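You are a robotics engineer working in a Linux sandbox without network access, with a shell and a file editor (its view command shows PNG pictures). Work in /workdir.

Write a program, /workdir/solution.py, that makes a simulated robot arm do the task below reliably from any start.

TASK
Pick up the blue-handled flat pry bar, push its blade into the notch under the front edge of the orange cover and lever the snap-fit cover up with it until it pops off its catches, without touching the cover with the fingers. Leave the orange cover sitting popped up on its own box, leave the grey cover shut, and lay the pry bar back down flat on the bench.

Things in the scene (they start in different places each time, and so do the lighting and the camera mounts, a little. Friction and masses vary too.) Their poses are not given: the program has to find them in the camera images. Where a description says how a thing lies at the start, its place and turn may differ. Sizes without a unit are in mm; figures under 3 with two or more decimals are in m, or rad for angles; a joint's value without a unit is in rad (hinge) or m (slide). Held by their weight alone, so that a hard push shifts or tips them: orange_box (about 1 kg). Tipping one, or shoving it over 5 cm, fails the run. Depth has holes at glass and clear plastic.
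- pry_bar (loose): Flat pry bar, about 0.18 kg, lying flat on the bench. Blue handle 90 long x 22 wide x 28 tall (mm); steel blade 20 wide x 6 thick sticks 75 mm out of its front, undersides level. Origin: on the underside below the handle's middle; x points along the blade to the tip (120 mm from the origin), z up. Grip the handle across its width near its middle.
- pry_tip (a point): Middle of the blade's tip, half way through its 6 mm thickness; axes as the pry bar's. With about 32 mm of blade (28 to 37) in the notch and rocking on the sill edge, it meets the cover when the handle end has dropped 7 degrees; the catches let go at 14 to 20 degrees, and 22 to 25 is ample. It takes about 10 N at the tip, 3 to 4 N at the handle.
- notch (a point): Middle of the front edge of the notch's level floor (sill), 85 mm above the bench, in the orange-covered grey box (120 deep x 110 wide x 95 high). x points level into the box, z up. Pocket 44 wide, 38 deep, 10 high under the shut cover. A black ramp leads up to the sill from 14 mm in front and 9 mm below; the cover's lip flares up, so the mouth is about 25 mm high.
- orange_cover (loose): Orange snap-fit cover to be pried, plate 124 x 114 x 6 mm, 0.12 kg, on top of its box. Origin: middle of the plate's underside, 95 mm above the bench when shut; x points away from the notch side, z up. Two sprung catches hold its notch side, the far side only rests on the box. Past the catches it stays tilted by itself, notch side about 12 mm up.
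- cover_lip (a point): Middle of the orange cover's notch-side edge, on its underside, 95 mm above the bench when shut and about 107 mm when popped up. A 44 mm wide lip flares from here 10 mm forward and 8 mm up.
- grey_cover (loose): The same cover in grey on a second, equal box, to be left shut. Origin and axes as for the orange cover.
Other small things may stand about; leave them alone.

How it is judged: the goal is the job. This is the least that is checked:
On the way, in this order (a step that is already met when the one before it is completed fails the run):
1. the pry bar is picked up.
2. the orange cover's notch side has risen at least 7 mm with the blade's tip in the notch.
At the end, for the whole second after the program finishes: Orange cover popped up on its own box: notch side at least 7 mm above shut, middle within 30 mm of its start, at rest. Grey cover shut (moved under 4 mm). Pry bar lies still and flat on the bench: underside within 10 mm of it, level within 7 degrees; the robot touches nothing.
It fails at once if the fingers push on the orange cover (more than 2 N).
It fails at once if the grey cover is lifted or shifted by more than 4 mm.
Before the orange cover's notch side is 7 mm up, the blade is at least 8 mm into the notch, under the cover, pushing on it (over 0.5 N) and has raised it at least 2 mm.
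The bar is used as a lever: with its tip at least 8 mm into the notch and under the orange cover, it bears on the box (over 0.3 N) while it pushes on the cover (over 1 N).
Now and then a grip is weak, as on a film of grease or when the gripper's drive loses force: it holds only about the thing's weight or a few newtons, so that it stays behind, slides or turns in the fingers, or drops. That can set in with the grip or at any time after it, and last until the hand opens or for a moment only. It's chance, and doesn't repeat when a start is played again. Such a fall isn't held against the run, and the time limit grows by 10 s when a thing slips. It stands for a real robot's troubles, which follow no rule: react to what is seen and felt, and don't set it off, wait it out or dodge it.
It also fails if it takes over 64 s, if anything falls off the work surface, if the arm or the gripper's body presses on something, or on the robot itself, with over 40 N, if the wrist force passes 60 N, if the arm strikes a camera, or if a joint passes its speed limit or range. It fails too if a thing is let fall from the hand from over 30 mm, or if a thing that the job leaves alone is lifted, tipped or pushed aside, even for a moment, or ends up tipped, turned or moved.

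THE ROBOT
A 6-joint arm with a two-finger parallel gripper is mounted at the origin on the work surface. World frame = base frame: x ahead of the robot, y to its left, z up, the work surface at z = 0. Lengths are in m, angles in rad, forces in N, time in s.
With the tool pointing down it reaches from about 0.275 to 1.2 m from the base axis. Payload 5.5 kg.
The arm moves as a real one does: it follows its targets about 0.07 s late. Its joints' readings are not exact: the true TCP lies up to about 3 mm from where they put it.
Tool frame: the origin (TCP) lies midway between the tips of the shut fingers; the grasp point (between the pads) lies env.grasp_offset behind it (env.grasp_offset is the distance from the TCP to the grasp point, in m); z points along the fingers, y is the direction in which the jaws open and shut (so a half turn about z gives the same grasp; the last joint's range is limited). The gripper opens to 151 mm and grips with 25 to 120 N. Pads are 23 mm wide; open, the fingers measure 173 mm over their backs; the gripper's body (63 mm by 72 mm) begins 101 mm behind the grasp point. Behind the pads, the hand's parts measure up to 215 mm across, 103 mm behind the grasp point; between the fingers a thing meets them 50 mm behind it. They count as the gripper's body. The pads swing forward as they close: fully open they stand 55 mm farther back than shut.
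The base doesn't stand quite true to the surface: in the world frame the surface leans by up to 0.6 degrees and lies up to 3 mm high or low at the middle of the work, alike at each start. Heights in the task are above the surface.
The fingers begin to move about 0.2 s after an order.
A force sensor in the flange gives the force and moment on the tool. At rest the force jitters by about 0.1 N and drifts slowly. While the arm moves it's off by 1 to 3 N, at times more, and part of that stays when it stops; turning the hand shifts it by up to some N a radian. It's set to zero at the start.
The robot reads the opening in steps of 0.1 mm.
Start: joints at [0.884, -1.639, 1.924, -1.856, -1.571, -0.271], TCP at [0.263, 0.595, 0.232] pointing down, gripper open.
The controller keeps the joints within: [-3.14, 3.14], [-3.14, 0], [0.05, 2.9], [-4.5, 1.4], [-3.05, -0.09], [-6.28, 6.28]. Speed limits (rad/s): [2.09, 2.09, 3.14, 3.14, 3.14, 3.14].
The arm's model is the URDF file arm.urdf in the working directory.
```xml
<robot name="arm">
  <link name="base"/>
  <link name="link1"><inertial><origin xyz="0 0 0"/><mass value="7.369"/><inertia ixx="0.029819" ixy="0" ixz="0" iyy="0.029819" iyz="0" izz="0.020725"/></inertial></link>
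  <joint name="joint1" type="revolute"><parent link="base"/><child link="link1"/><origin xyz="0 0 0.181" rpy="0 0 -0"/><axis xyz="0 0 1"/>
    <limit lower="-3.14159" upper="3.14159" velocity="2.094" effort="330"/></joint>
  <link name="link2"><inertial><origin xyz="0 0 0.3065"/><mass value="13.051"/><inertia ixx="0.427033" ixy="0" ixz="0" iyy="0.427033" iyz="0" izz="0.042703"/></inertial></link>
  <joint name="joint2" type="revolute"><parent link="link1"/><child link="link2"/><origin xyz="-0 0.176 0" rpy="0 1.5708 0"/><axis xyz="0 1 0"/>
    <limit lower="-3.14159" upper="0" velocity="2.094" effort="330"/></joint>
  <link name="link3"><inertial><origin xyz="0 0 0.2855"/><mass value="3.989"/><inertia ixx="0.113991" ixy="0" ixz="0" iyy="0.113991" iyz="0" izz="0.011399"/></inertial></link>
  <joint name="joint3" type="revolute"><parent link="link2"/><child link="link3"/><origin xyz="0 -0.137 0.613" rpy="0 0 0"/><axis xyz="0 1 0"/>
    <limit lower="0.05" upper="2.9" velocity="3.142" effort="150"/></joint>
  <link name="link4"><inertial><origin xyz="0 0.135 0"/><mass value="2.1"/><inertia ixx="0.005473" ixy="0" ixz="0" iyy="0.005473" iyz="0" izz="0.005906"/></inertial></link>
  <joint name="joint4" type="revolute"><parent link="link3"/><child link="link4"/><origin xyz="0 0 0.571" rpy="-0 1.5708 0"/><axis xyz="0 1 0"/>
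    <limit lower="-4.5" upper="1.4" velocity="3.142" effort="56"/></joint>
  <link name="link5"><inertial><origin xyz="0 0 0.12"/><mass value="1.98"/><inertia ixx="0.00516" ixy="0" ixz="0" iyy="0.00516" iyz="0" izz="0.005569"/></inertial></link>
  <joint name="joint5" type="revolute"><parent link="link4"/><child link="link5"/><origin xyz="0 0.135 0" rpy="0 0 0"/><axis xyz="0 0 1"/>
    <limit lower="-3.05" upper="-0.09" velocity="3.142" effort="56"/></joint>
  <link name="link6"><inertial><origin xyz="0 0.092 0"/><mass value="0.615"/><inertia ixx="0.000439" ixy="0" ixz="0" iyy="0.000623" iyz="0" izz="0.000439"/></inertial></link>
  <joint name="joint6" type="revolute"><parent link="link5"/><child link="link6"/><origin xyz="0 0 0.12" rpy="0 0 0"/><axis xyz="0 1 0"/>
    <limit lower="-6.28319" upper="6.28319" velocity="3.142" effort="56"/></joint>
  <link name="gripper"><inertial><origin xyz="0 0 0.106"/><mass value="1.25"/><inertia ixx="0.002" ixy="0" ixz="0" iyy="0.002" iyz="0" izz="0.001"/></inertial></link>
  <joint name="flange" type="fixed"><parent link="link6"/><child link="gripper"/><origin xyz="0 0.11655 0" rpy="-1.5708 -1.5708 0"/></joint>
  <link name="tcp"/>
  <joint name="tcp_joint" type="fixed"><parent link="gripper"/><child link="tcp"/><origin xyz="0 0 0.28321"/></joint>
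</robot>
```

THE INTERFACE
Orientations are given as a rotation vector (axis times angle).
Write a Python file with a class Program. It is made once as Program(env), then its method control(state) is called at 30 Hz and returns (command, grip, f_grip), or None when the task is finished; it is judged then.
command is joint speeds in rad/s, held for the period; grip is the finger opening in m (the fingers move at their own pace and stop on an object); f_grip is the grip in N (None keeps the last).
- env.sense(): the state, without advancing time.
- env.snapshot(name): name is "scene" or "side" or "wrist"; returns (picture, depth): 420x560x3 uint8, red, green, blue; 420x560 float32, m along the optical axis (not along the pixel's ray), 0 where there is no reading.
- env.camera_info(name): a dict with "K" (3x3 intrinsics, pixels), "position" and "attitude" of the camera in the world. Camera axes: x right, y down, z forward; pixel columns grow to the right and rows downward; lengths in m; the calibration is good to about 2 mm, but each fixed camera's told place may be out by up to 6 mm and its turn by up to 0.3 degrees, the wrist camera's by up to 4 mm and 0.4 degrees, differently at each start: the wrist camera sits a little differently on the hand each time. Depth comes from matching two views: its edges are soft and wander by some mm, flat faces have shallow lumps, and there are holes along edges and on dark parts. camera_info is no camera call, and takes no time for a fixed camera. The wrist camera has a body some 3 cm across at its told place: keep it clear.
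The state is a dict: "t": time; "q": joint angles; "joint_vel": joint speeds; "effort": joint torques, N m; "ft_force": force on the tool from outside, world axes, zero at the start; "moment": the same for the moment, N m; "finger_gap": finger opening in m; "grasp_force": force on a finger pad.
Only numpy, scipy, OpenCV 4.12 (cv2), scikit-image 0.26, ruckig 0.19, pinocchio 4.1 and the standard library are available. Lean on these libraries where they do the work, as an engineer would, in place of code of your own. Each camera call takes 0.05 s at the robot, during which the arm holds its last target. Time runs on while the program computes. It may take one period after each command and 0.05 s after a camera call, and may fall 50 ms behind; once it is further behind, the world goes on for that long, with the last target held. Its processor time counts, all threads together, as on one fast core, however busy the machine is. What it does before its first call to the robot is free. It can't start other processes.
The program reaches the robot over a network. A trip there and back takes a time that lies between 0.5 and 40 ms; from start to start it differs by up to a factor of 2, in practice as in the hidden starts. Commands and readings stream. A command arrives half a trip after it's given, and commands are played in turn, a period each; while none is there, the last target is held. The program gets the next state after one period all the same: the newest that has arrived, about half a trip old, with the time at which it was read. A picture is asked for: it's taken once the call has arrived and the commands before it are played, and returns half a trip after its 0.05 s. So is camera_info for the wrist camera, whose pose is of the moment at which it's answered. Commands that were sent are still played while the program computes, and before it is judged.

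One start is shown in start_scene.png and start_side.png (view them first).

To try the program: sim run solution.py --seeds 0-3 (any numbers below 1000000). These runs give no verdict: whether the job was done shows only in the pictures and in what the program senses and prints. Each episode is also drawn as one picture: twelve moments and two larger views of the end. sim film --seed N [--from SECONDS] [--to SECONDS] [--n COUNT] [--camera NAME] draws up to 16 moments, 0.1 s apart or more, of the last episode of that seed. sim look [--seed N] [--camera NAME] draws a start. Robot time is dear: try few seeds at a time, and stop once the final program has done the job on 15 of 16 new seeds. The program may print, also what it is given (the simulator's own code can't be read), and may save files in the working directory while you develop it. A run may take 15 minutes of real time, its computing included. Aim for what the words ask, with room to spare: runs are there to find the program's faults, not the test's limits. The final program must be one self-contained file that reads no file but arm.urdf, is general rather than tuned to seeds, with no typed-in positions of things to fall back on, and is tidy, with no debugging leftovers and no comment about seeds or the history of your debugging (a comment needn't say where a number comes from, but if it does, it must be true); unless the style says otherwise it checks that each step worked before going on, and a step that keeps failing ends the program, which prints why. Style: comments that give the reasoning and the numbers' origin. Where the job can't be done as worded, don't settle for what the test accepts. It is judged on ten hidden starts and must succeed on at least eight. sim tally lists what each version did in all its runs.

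View /workdir/start_scene.png

View /workdir/start_side.png

```bash
cd /workdir; ls -la; sim --help; nproc; python3 -V
```

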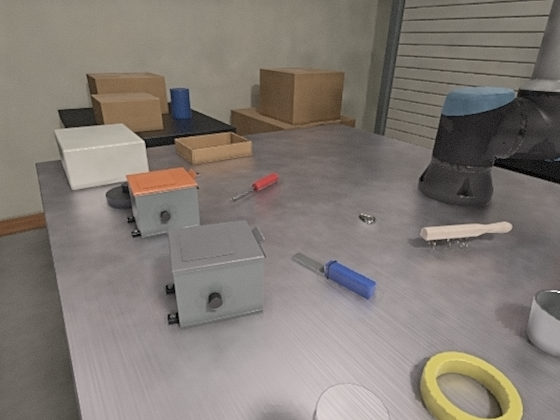

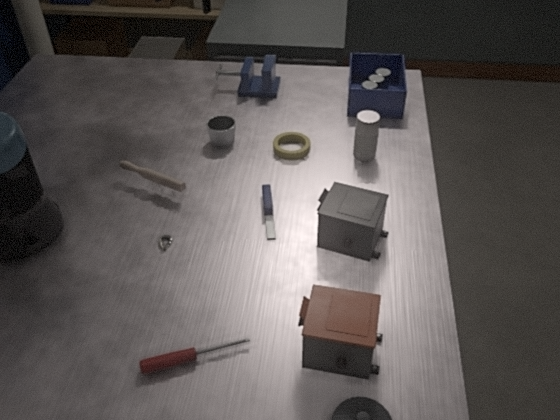

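```text
total 640
drwxr-xr-x  3 agent agent   4096 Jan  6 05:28 .
drwxr-xr-x 23 root  root    4096 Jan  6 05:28 ..
-rw-r--r--  1 agent agent   2863 Jan  1  1970 arm.urdf
drwxr-xr-x  2 agent agent   4096 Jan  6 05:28 pics
-rw-r--r--  1 agent agent 309333 Jan  1  1970 start_scene.png
-rw-r--r--  1 agent agent 327593 Jan  1  1970 start_side.png
usage: sim [-h] {run,look,film,tally} ...

positional arguments:
  {run,look,film,tally}

options:
  -h, --help            show this help message and exit
4
Python 3.13.15
```

```bash
cd /workdir; for c in run look film tally; do sim $c --help; done; ls pics; for s in 1 2 3; do sim look --seed $s; done; ls pics
```

```text
usage: sim run [-h] [--seeds SEEDS] [--film] program

positional arguments:
  program

options:
  -h, --help     show this help message and exit
  --seeds SEEDS
  --film
usage: sim look [-h] [--seed SEED] [--camera CAMERA]

options:
  -h, --help       show this help message and exit
  --seed SEED
  --camera CAMERA
usage: sim film [-h] [--seed SEED] [--from START] [--to STOP] [--n N]
                [--camera CAMERA]

options:
  -h, --help       show this help message and exit
  --seed SEED
  --from START
  --to STOP
  --n N
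  --camera CAMERA
usage: sim tally [-h] [program]

positional arguments:
  program

options:
  -h, --help  show this help message and exit
picture: /workdir/pics/look_1.png
picture: /workdir/pics/look_2.png
picture: /workdir/pics/look_3.png
look_1.png
look_2.png
look_3.png
```

View /workdir/pics/look_1.png

View /workdir/pics/look_2.png

View /workdir/pics/look_3.png

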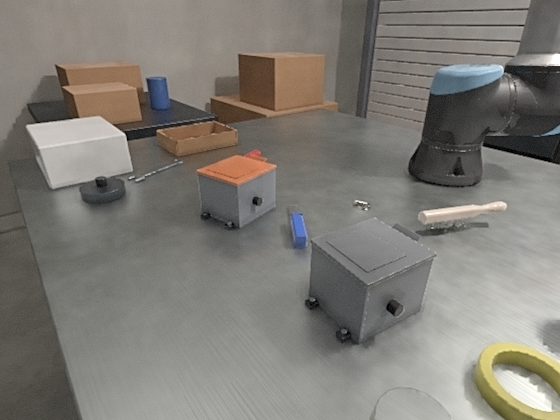

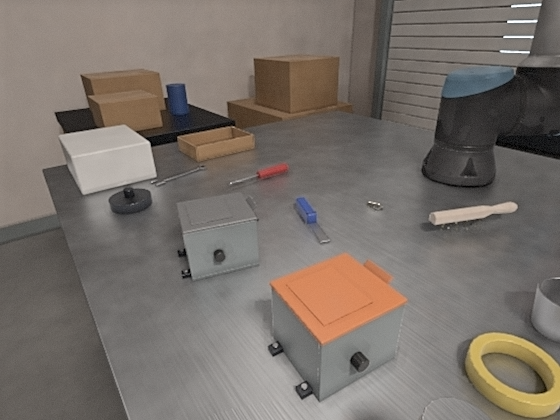

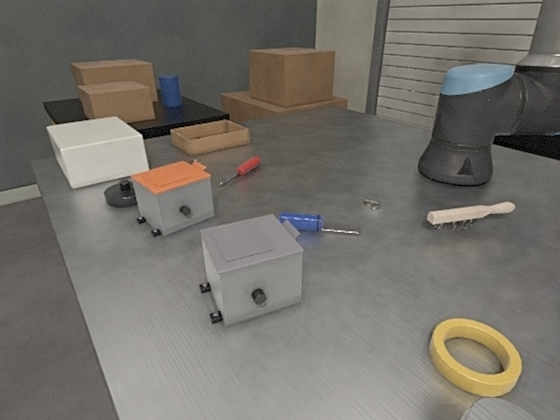

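```bash
cd /workdir; mkdir -p dev; cat > dev/probe.py <<'E'
import numpy as np, pickle, time, os
class Program:
    def __init__(s, env):
        s.env=env
        d={'state':env.sense(),'go':env.grasp_offset}
        for n in ('scene','side','wrist'):
            d[n]=(env.snapshot(n),env.camera_info(n))
            print(n,d[n][1],env.sense()['t'])
        print(d['state'],d['go'],os.getcwd(),dir(env))
        pickle.dump(d,open('/workdir/dev/p_%d.pkl'%int(time.time()*1000),'wb'))
    def control(s,st): return None
E
sim run dev/probe.py --seeds 0-1; ls dev pics
```

```text
seed 0: ran (1.48 s)
  peaks (forces smoothed over 0.04 s; joint_speed as a share of its limit): {'wrist_N': 0.03, 'joint_speed': 0.0}
  printed:
    scene {'K': array([[349.15898089,   0.        , 280.00300781],
           [  0.        , 349.15898089, 213.11253777],
           [  0.        ,   0.        ,   1.        ]]), 'position': array([0.9157086 , 0.45891019, 0.3934072 ]), 'attitude': array([-0.76295475, -2.36347284,  1.36550937])} 0.0583
    side {'K': array([[566.84185276,   0.        , 278.29115014],
           [  0.        , 566.84185276, 214.43549931],
           [  0.        ,   0.        ,   1.        ]]), 'position': array([ 0.68623007, -0.83573615,  0.85290119]), 'attitude': array([-2.31388165, -0.1346303 ,  0.04100613])} 0.1167
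    wrist {'K': array([[471.48929307,   0.        , 283.50003357],
           [  0.        , 471.48929307, 204.01459073],
           [  0.        ,   0.        ,   1.        ]]), 'position': array([0.31358693, 0.66293907, 0.45399223]), 'attitude': array([ 2.77657094, -0.5874958 , -0.09272076])} 0.1833
    {'t': 0.0, 'q': array([ 0.88399852, -1.63870061,  1.92420252, -1.85629938, -1.57079918,
           -0.27100374]), 'joint_vel': array([ 0.00140055, -0.00060587, -0.00157   , -0.0014301 , -0.0013    ,
           -0.00033322]), 'effort': array([ 4.00383966e-01, -4.06783924e+01, -4.71663497e+01, -4.57021682e+00,
            2.98976971e-02,  1.56739662e-02]), 'ft_force': array([0., 0., 0.]), 'moment': array([-4.15993141e-05, -5.85315640e-04,  3.54063518e-04]), 'grasp_force': 0.0, 'finger_gap': 0.15079199999999998} 0.018 /workdir ['Unreachable', '__class__', '__delattr__', '__dict__', '__dir__', '__doc__', '__eq__', '__format__', '__ge__', '__getattribute__', '__getstate__', '__gt__', '__hash__', '__init__', '__init_subclass__', '__le__', '__lt__', '__module__', '__ne__', '__new__', '__reduce__', '__reduce_ex__', '__repr__', '__setattr__', '__sizeof__', '__str__', '__subclasshook__', '__weakref__', 'camera_info', 'grasp_offset', 'sense', 'snapshot']
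seed 1: ran (1.48 s)
  peaks (forces smoothed over 0.04 s; joint_speed as a share of its limit): {'wrist_N': 0.03, 'joint_speed': 0.0}
  printed:
    scene {'K': array([[349.15898089,   0.        , 280.00300781],
           [  0.        , 349.15898089, 213.11253777],
           [  0.        ,   0.        ,   1.        ]]), 'position': array([0.91876963, 0.43723919, 0.3551978 ]), 'attitude': array([-0.79894111, -2.31215868,  1.38026263])} 0.0583
    side {'K': array([[566.84185276,   0.        , 278.29115014],
           [  0.        , 566.84185276, 214.43549931],
           [  0.        ,   0.        ,   1.        ]]), 'position': array([ 0.68569636, -0.82131072,  0.86721957]), 'attitude': array([-2.32851766, -0.09312391,  0.06013092])} 0.1167
    wrist {'K': array([[471.48929307,   0.        , 283.50003357],
           [  0.        , 471.48929307, 204.01459073],
           [  0.        ,   0.        ,   1.        ]]), 'position': array([0.31358302, 0.66294146, 0.45399487]), 'attitude': array([ 2.77657091, -0.5874962 , -0.09272078])} 0.1833
    {'t': 0.0, 'q': array([ 0.88400032, -1.63869896,  1.92420001, -1.85630117, -1.57079868,
           -0.27099899]), 'joint_vel': array([-0.00027444,  0.00057488, -0.00121275, -0.00052282,  0.00336098,
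            0.00178023]), 'effort': array([ 4.08916113e-01, -4.07299863e+01, -4.71468764e+01, -4.56437375e+00,
            7.33756203e-02,  3.65753933e-02]), 'ft_force': array([0., 0., 0.]), 'moment': array([0.00678414, 0.0045225 , 0.00255634]), 'grasp_force': 0.0, 'finger_gap': 0.15079199999999998} 0.018 /workdir ['Unreachable', '__class__', '__delattr__', '__dict__', '__dir__', '__doc__', '__eq__', '__format__', '__ge__', '__getattribute__', '__getstate__', '__gt__', '__hash__', '__init__', '__init_subclass__', '__le__', '__lt__', '__module__', '__ne__', '__new__', '__reduce__', '__reduce_ex__', '__repr__', '__setattr__', '__sizeof__', '__str__', '__subclasshook__', '__weakref__', 'camera_info', 'grasp_offset', 'sense', 'snapshot']
2 run
dev:
p_1799213379712.pkl
p_1799213379973.pkl
probe.py

pics:
look_1.png
look_2.png
look_3.png
```

```bash
cd /workdir; cat > dev/v.py <<'E'
import pickle,glob,numpy as np,cv2,pinocchio as pin
from scipy.spatial.transform import Rotation as Ro
np.set_printoptions(precision=4,suppress=True)
m=pin.buildModelFromUrdf('arm.urdf');D=m.createData()
rows=[]
for f in sorted(glob.glob('dev/p_*.pkl')):
    d=pickle.load(open(f,'rb'))
    pin.framesForwardKinematics(m,D,d['state']['q']);T=D.oMf[m.getFrameId('tcp')]
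    ci=d['wrist'][1];C=pin.SE3(Ro.from_rotvec(ci['attitude']).as_matrix(),ci['position'])
    print(T,T.inverse()*C)
    r=[];r2=[]
    for n in('scene','side','wrist'):
        (im,dp),ci=d[n];r.append(im[...,::-1])
        K=ci['K'];v,u=np.mgrid[:420,:560]
        P=np.dstack([(u-K[0,2])/K[0,0]*dp,(v-K[1,2])/K[1,1]*dp,dp])@Ro.from_rotvec(ci['attitude']).as_matrix().T+ci['position']
        c=cv2.applyColorMap(np.clip((P[...,2]+.02)/.14*255,0,255).astype('u1'),cv2.COLORMAP_TURBO);c[dp==0]=0;r2.append(c)
    rows+=[np.hstack(r),np.hstack(r2)]
cv2.imwrite('dev/o.png',np.vstack(rows))
E
python3 dev/v.py
```

View /workdir/dev/o.png

```text
  R =
    0.403916     0.914796  2.92188e-06
    0.914796    -0.403916  -5.7243e-06
-4.05638e-06  4.98506e-06           -1
  p = 0.262561 0.594628  0.23201
   R =
-0.00137205    -0.95265   -0.304065
   0.999999 -0.00104152 -0.00124924
0.000873405   -0.304066    0.952651
  p = 0.0831011 0.0190832 -0.221986

  R =
    0.403913     0.914797  1.63688e-06
    0.914797    -0.403913 -8.09113e-06
-6.74059e-06  4.76553e-06           -1
  p =  0.26256 0.594625 0.232009
   R =
-0.00137473   -0.952651   -0.304062
   0.999999 -0.00104413 -0.00124987
0.000873207   -0.304064    0.952651
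  p =  0.083102 0.0190872 -0.221984
```

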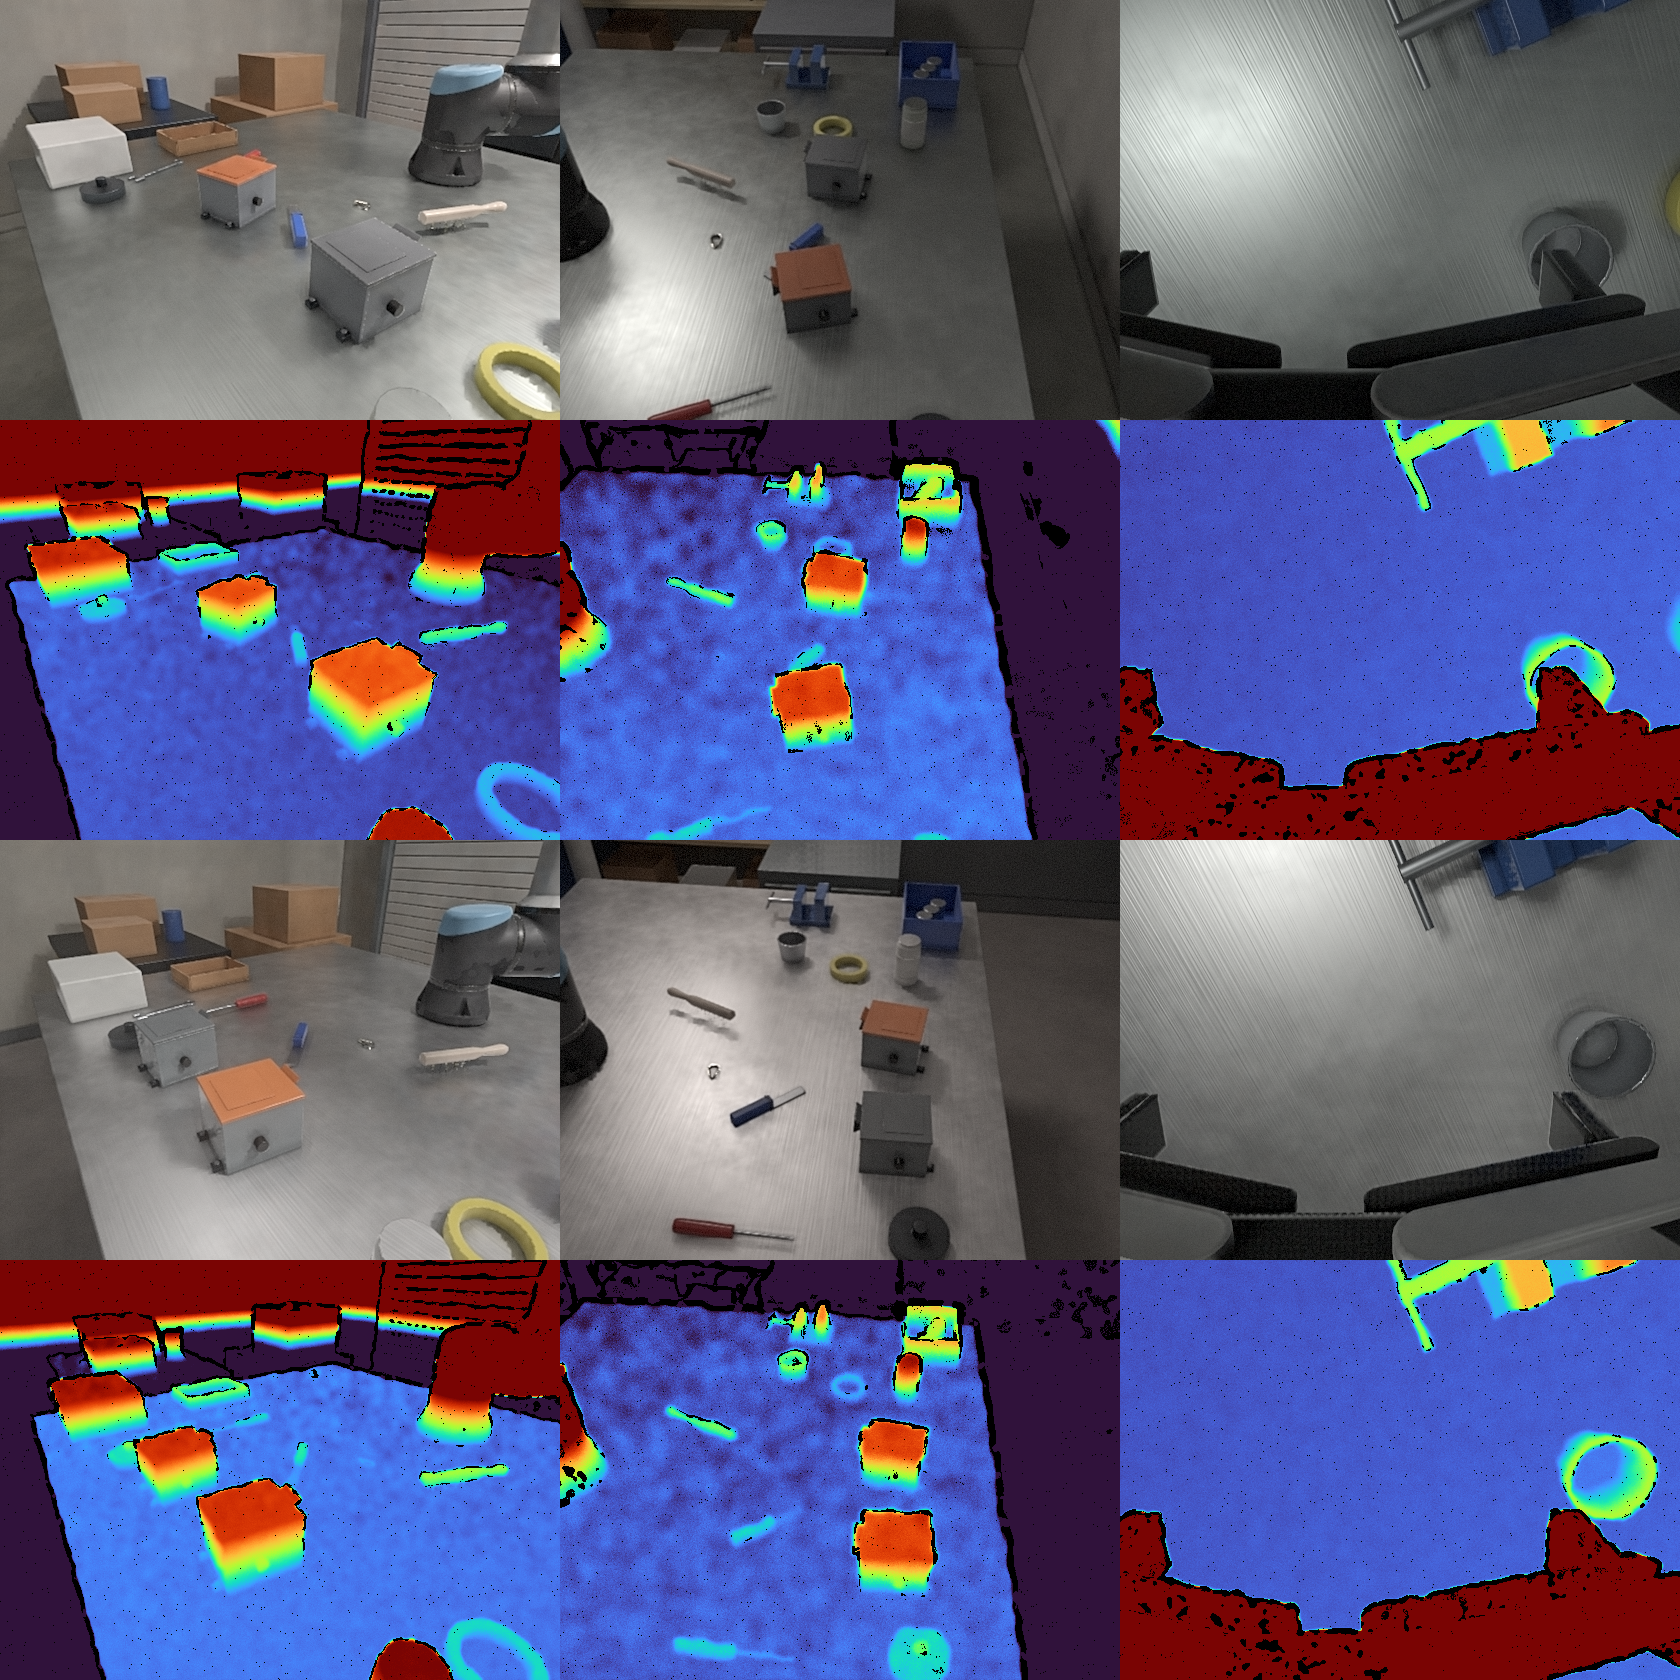

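```bash
cd /workdir; cat > dev/probe2.py <<'E'
import numpy as np, pickle, time, cv2, pinocchio as pin
from scipy.spatial.transform import Rotation as Ro
DT=1/30
def pose(p,yaw,pitch=0):
    return pin.SE3(Ro.from_euler('ZY',[yaw,pitch]).as_matrix()@np.diag([1.,-1,-1]),np.array(p,float))
class Program:
    def __init__(s, env):
        s.env=env; s.m=pin.buildModelFromUrdf('arm.urdf'); s.D=s.m.createData(); s.f=s.m.getFrameId('tcp')
        s.st=env.sense(); s.q=s.st['q'].copy(); s.grip=.06; s.F=80; s.shots={}; s.log=[]; s.g=s.run()
    def fk(s,q):
        pin.framesForwardKinematics(s.m,s.D,q); return s.D.oMf[s.f].copy()
    def ik(s,T,q):
        for i in range(20):
            e=pin.log(s.fk(q).actInv(T)).vector
            if np.abs(e).max()<1e-6: break
            q=q+np.linalg.solve(pin.computeFrameJacobian(s.m,s.D,q,s.f),e)
        return q
    def move(s,T,dur):
        A=s.fk(s.q); w=pin.log3(T.rotation@A.rotation.T); n=int(dur/DT)
        for i in range(1,n+1):
            u=i/n; u=u**3*(10-15*u+6*u*u)
            yield s.ik(pin.SE3(pin.exp3(w*u)@A.rotation,A.translation+u*(T.translation-A.translation)),s.q)
    def wait(s,t):
        for i in range(int(t/DT)): yield s.q
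    def shot(s,n,key):
        im,dp=s.env.snapshot(n); ci=s.env.camera_info(n); s.shots[key]=(im,dp,ci,s.st)
        K=ci['K'];v,u=np.mgrid[:420,:560]
        P=np.dstack([(u-K[0,2])/K[0,0]*dp,(v-K[1,2])/K[1,1]*dp,dp])@Ro.from_rotvec(ci['attitude']).as_matrix().T+ci['position']
        return cv2.cvtColor(im,cv2.COLOR_RGB2HSV),P,dp>0
    def run(s):
        h,P,ok=s.shot('side','side'); s.shot('scene','scene')
        W=ok&(P[...,0]>.35)&(P[...,0]<.9)&(abs(P[...,1])<.35)
        c=np.median(P[W&(h[...,0]<20)&(h[...,1]>90)&(P[...,2]>.08)],0)
        b=np.median(P[W&(abs(h[...,0]-115.)<15)&(h[...,1]>90)&(P[...,2]<.04)],0); print(c,b)
        yield from s.move(pose([c[0]-.03,c[1]+.019,.19],0),2); yield from s.wait(.3)
        s.shot('wrist','cover')
        yield from s.move(pose([b[0],b[1],.17],0),1.5); yield from s.wait(.3)
        h,P,ok=s.shot('wrist','bar')
        B=P[ok&(abs(h[...,0]-115.)<15)&(h[...,1]>90)&(P[...,2]<.04)&(P[...,2]>.018)]
        (cx,cy),(w,l),a=cv2.minAreaRect((B[:,:2]*1000).astype('f4')); a=np.radians(a+(90 if l>w else 0)); o=np.array([cx,cy,0])/1000
        d=np.array([np.cos(a),np.sin(a),0]); Q=P[ok]-o; x=Q@d; y=Q@[-d[1],d[0],0]
        zf=np.median(Q[(abs(y)<.006)&(x>.055)&(x<.11),2]); zb=np.median(Q[(abs(y)<.006)&(x<-.055)&(x>-.11),2]); print(o,w,l,a,zf,zb)
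        if zb>zf: a+=np.pi; d=-d
        z0=min(zf,zb); g=o+.012*d
        yield from s.move(pose(g+[0,0,.12],a),2); yield from s.wait(.3); s.shot('wrist','bar2')
        yield from s.move(pose(g+[0,0,z0+.007],a),1.5); yield from s.wait(.3); s.shot('wrist','pre')
        s.grip=0; yield from s.wait(1.2); s.shot('wrist','held0'); s.shot('scene','sheld')
        yield from s.move(pose(g+[0,0,.09],a),1); yield from s.wait(.6); s.shot('wrist','held')
        yield from s.move(pose(g+[0,0,.09],a,-.4),2); yield from s.wait(.6); s.shot('wrist','held2')
        yield from s.move(pose(g+[0,0,.02],a),1.5)
        yield from s.move(pose(g+[0,0,z0+.005],a),3); yield from s.wait(.5)
        s.grip=.06; yield from s.wait(.7)
        pickle.dump((s.shots,s.log),open('/workdir/dev/q_%d.pkl'%int(time.time()*1000),'wb'))
    def control(s,st):
        s.st=st; s.log.append((st,s.q.copy()))
        q=next(s.g,None)
        if q is None: return None
        v=(q-s.q)/DT; s.q=q
        return v,s.grip,s.F
E
sim run dev/probe2.py --seeds 0-1; cat > dev/v2.py <<'E'
import pickle,glob,numpy as np,cv2
from scipy.spatial.transform import Rotation as Ro
rows=[]
for f in sorted(glob.glob('dev/q_*.pkl')):
    sh,log=pickle.load(open(f,'rb'));r=[];r2=[]
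    for n in('cover','bar','bar2','held'):
        im,dp,ci,st=sh[n];r.append(im[...,::-1])
        K=ci['K'];v,u=np.mgrid[:420,:560]
        P=np.dstack([(u-K[0,2])/K[0,0]*dp,(v-K[1,2])/K[1,1]*dp,dp])@Ro.from_rotvec(ci['attitude']).as_matrix().T+ci['position']
        z0={'cover':.08,'held':.075}.get(n,-.008)
        c=cv2.applyColorMap(np.clip((P[...,2]-z0)/.04*255,0,255).astype('u1'),cv2.COLORMAP_TURBO);c[dp==0]=0;r2.append(c)
    rows+=[np.hstack(r),np.hstack(r2)]
cv2.imwrite('dev/o.png',np.vstack(rows))
E
python3 dev/v2.py; ls pics; python3 -c "import matplotlib"
```

View /workdir/dev/o.png

```text
seed 0: ran (21.27 s)
  peaks (forces smoothed over 0.04 s; joint_speed as a share of its limit): {'wrist_N': 53.34, 'joint_speed': 0.48}
  printed:
    [0.70858822 0.09319734 0.09743826] [ 0.4478155  -0.12685473  0.01660559]
    [ 0.44483804 -0.11328012  0.        ] 89.11500549316406 22.9164981842041 0.7416551432816515 0.005499014675393987 -0.0004340531219828303
seed 1: ran (21.25 s)
  peaks (forces smoothed over 0.04 s; joint_speed as a share of its limit): {'wrist_N': 50.83, 'joint_speed': 0.82}
  printed:
    [ 0.56916336 -0.17185997  0.09783547] [ 0.54211754 -0.00510354  0.02080353]
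    [0.55493237 0.05235699 0.        ] 198.30953979492188 28.75203514099121 1.0991757977722192 0.011501864316080773 0.026139411754573988
seed 0 drawn, picture: /workdir/pics/film_4_0.png
seed 1 drawn, picture: /workdir/pics/film_4_1.png
2 run
film_4_0.png
film_4_1.png
look_1.png
look_2.png
look_3.png
Traceback (most recent call last):
  File "<string>", line 1, in <module>
    import matplotlib
ModuleNotFoundError: No module named 'matplotlib'
```

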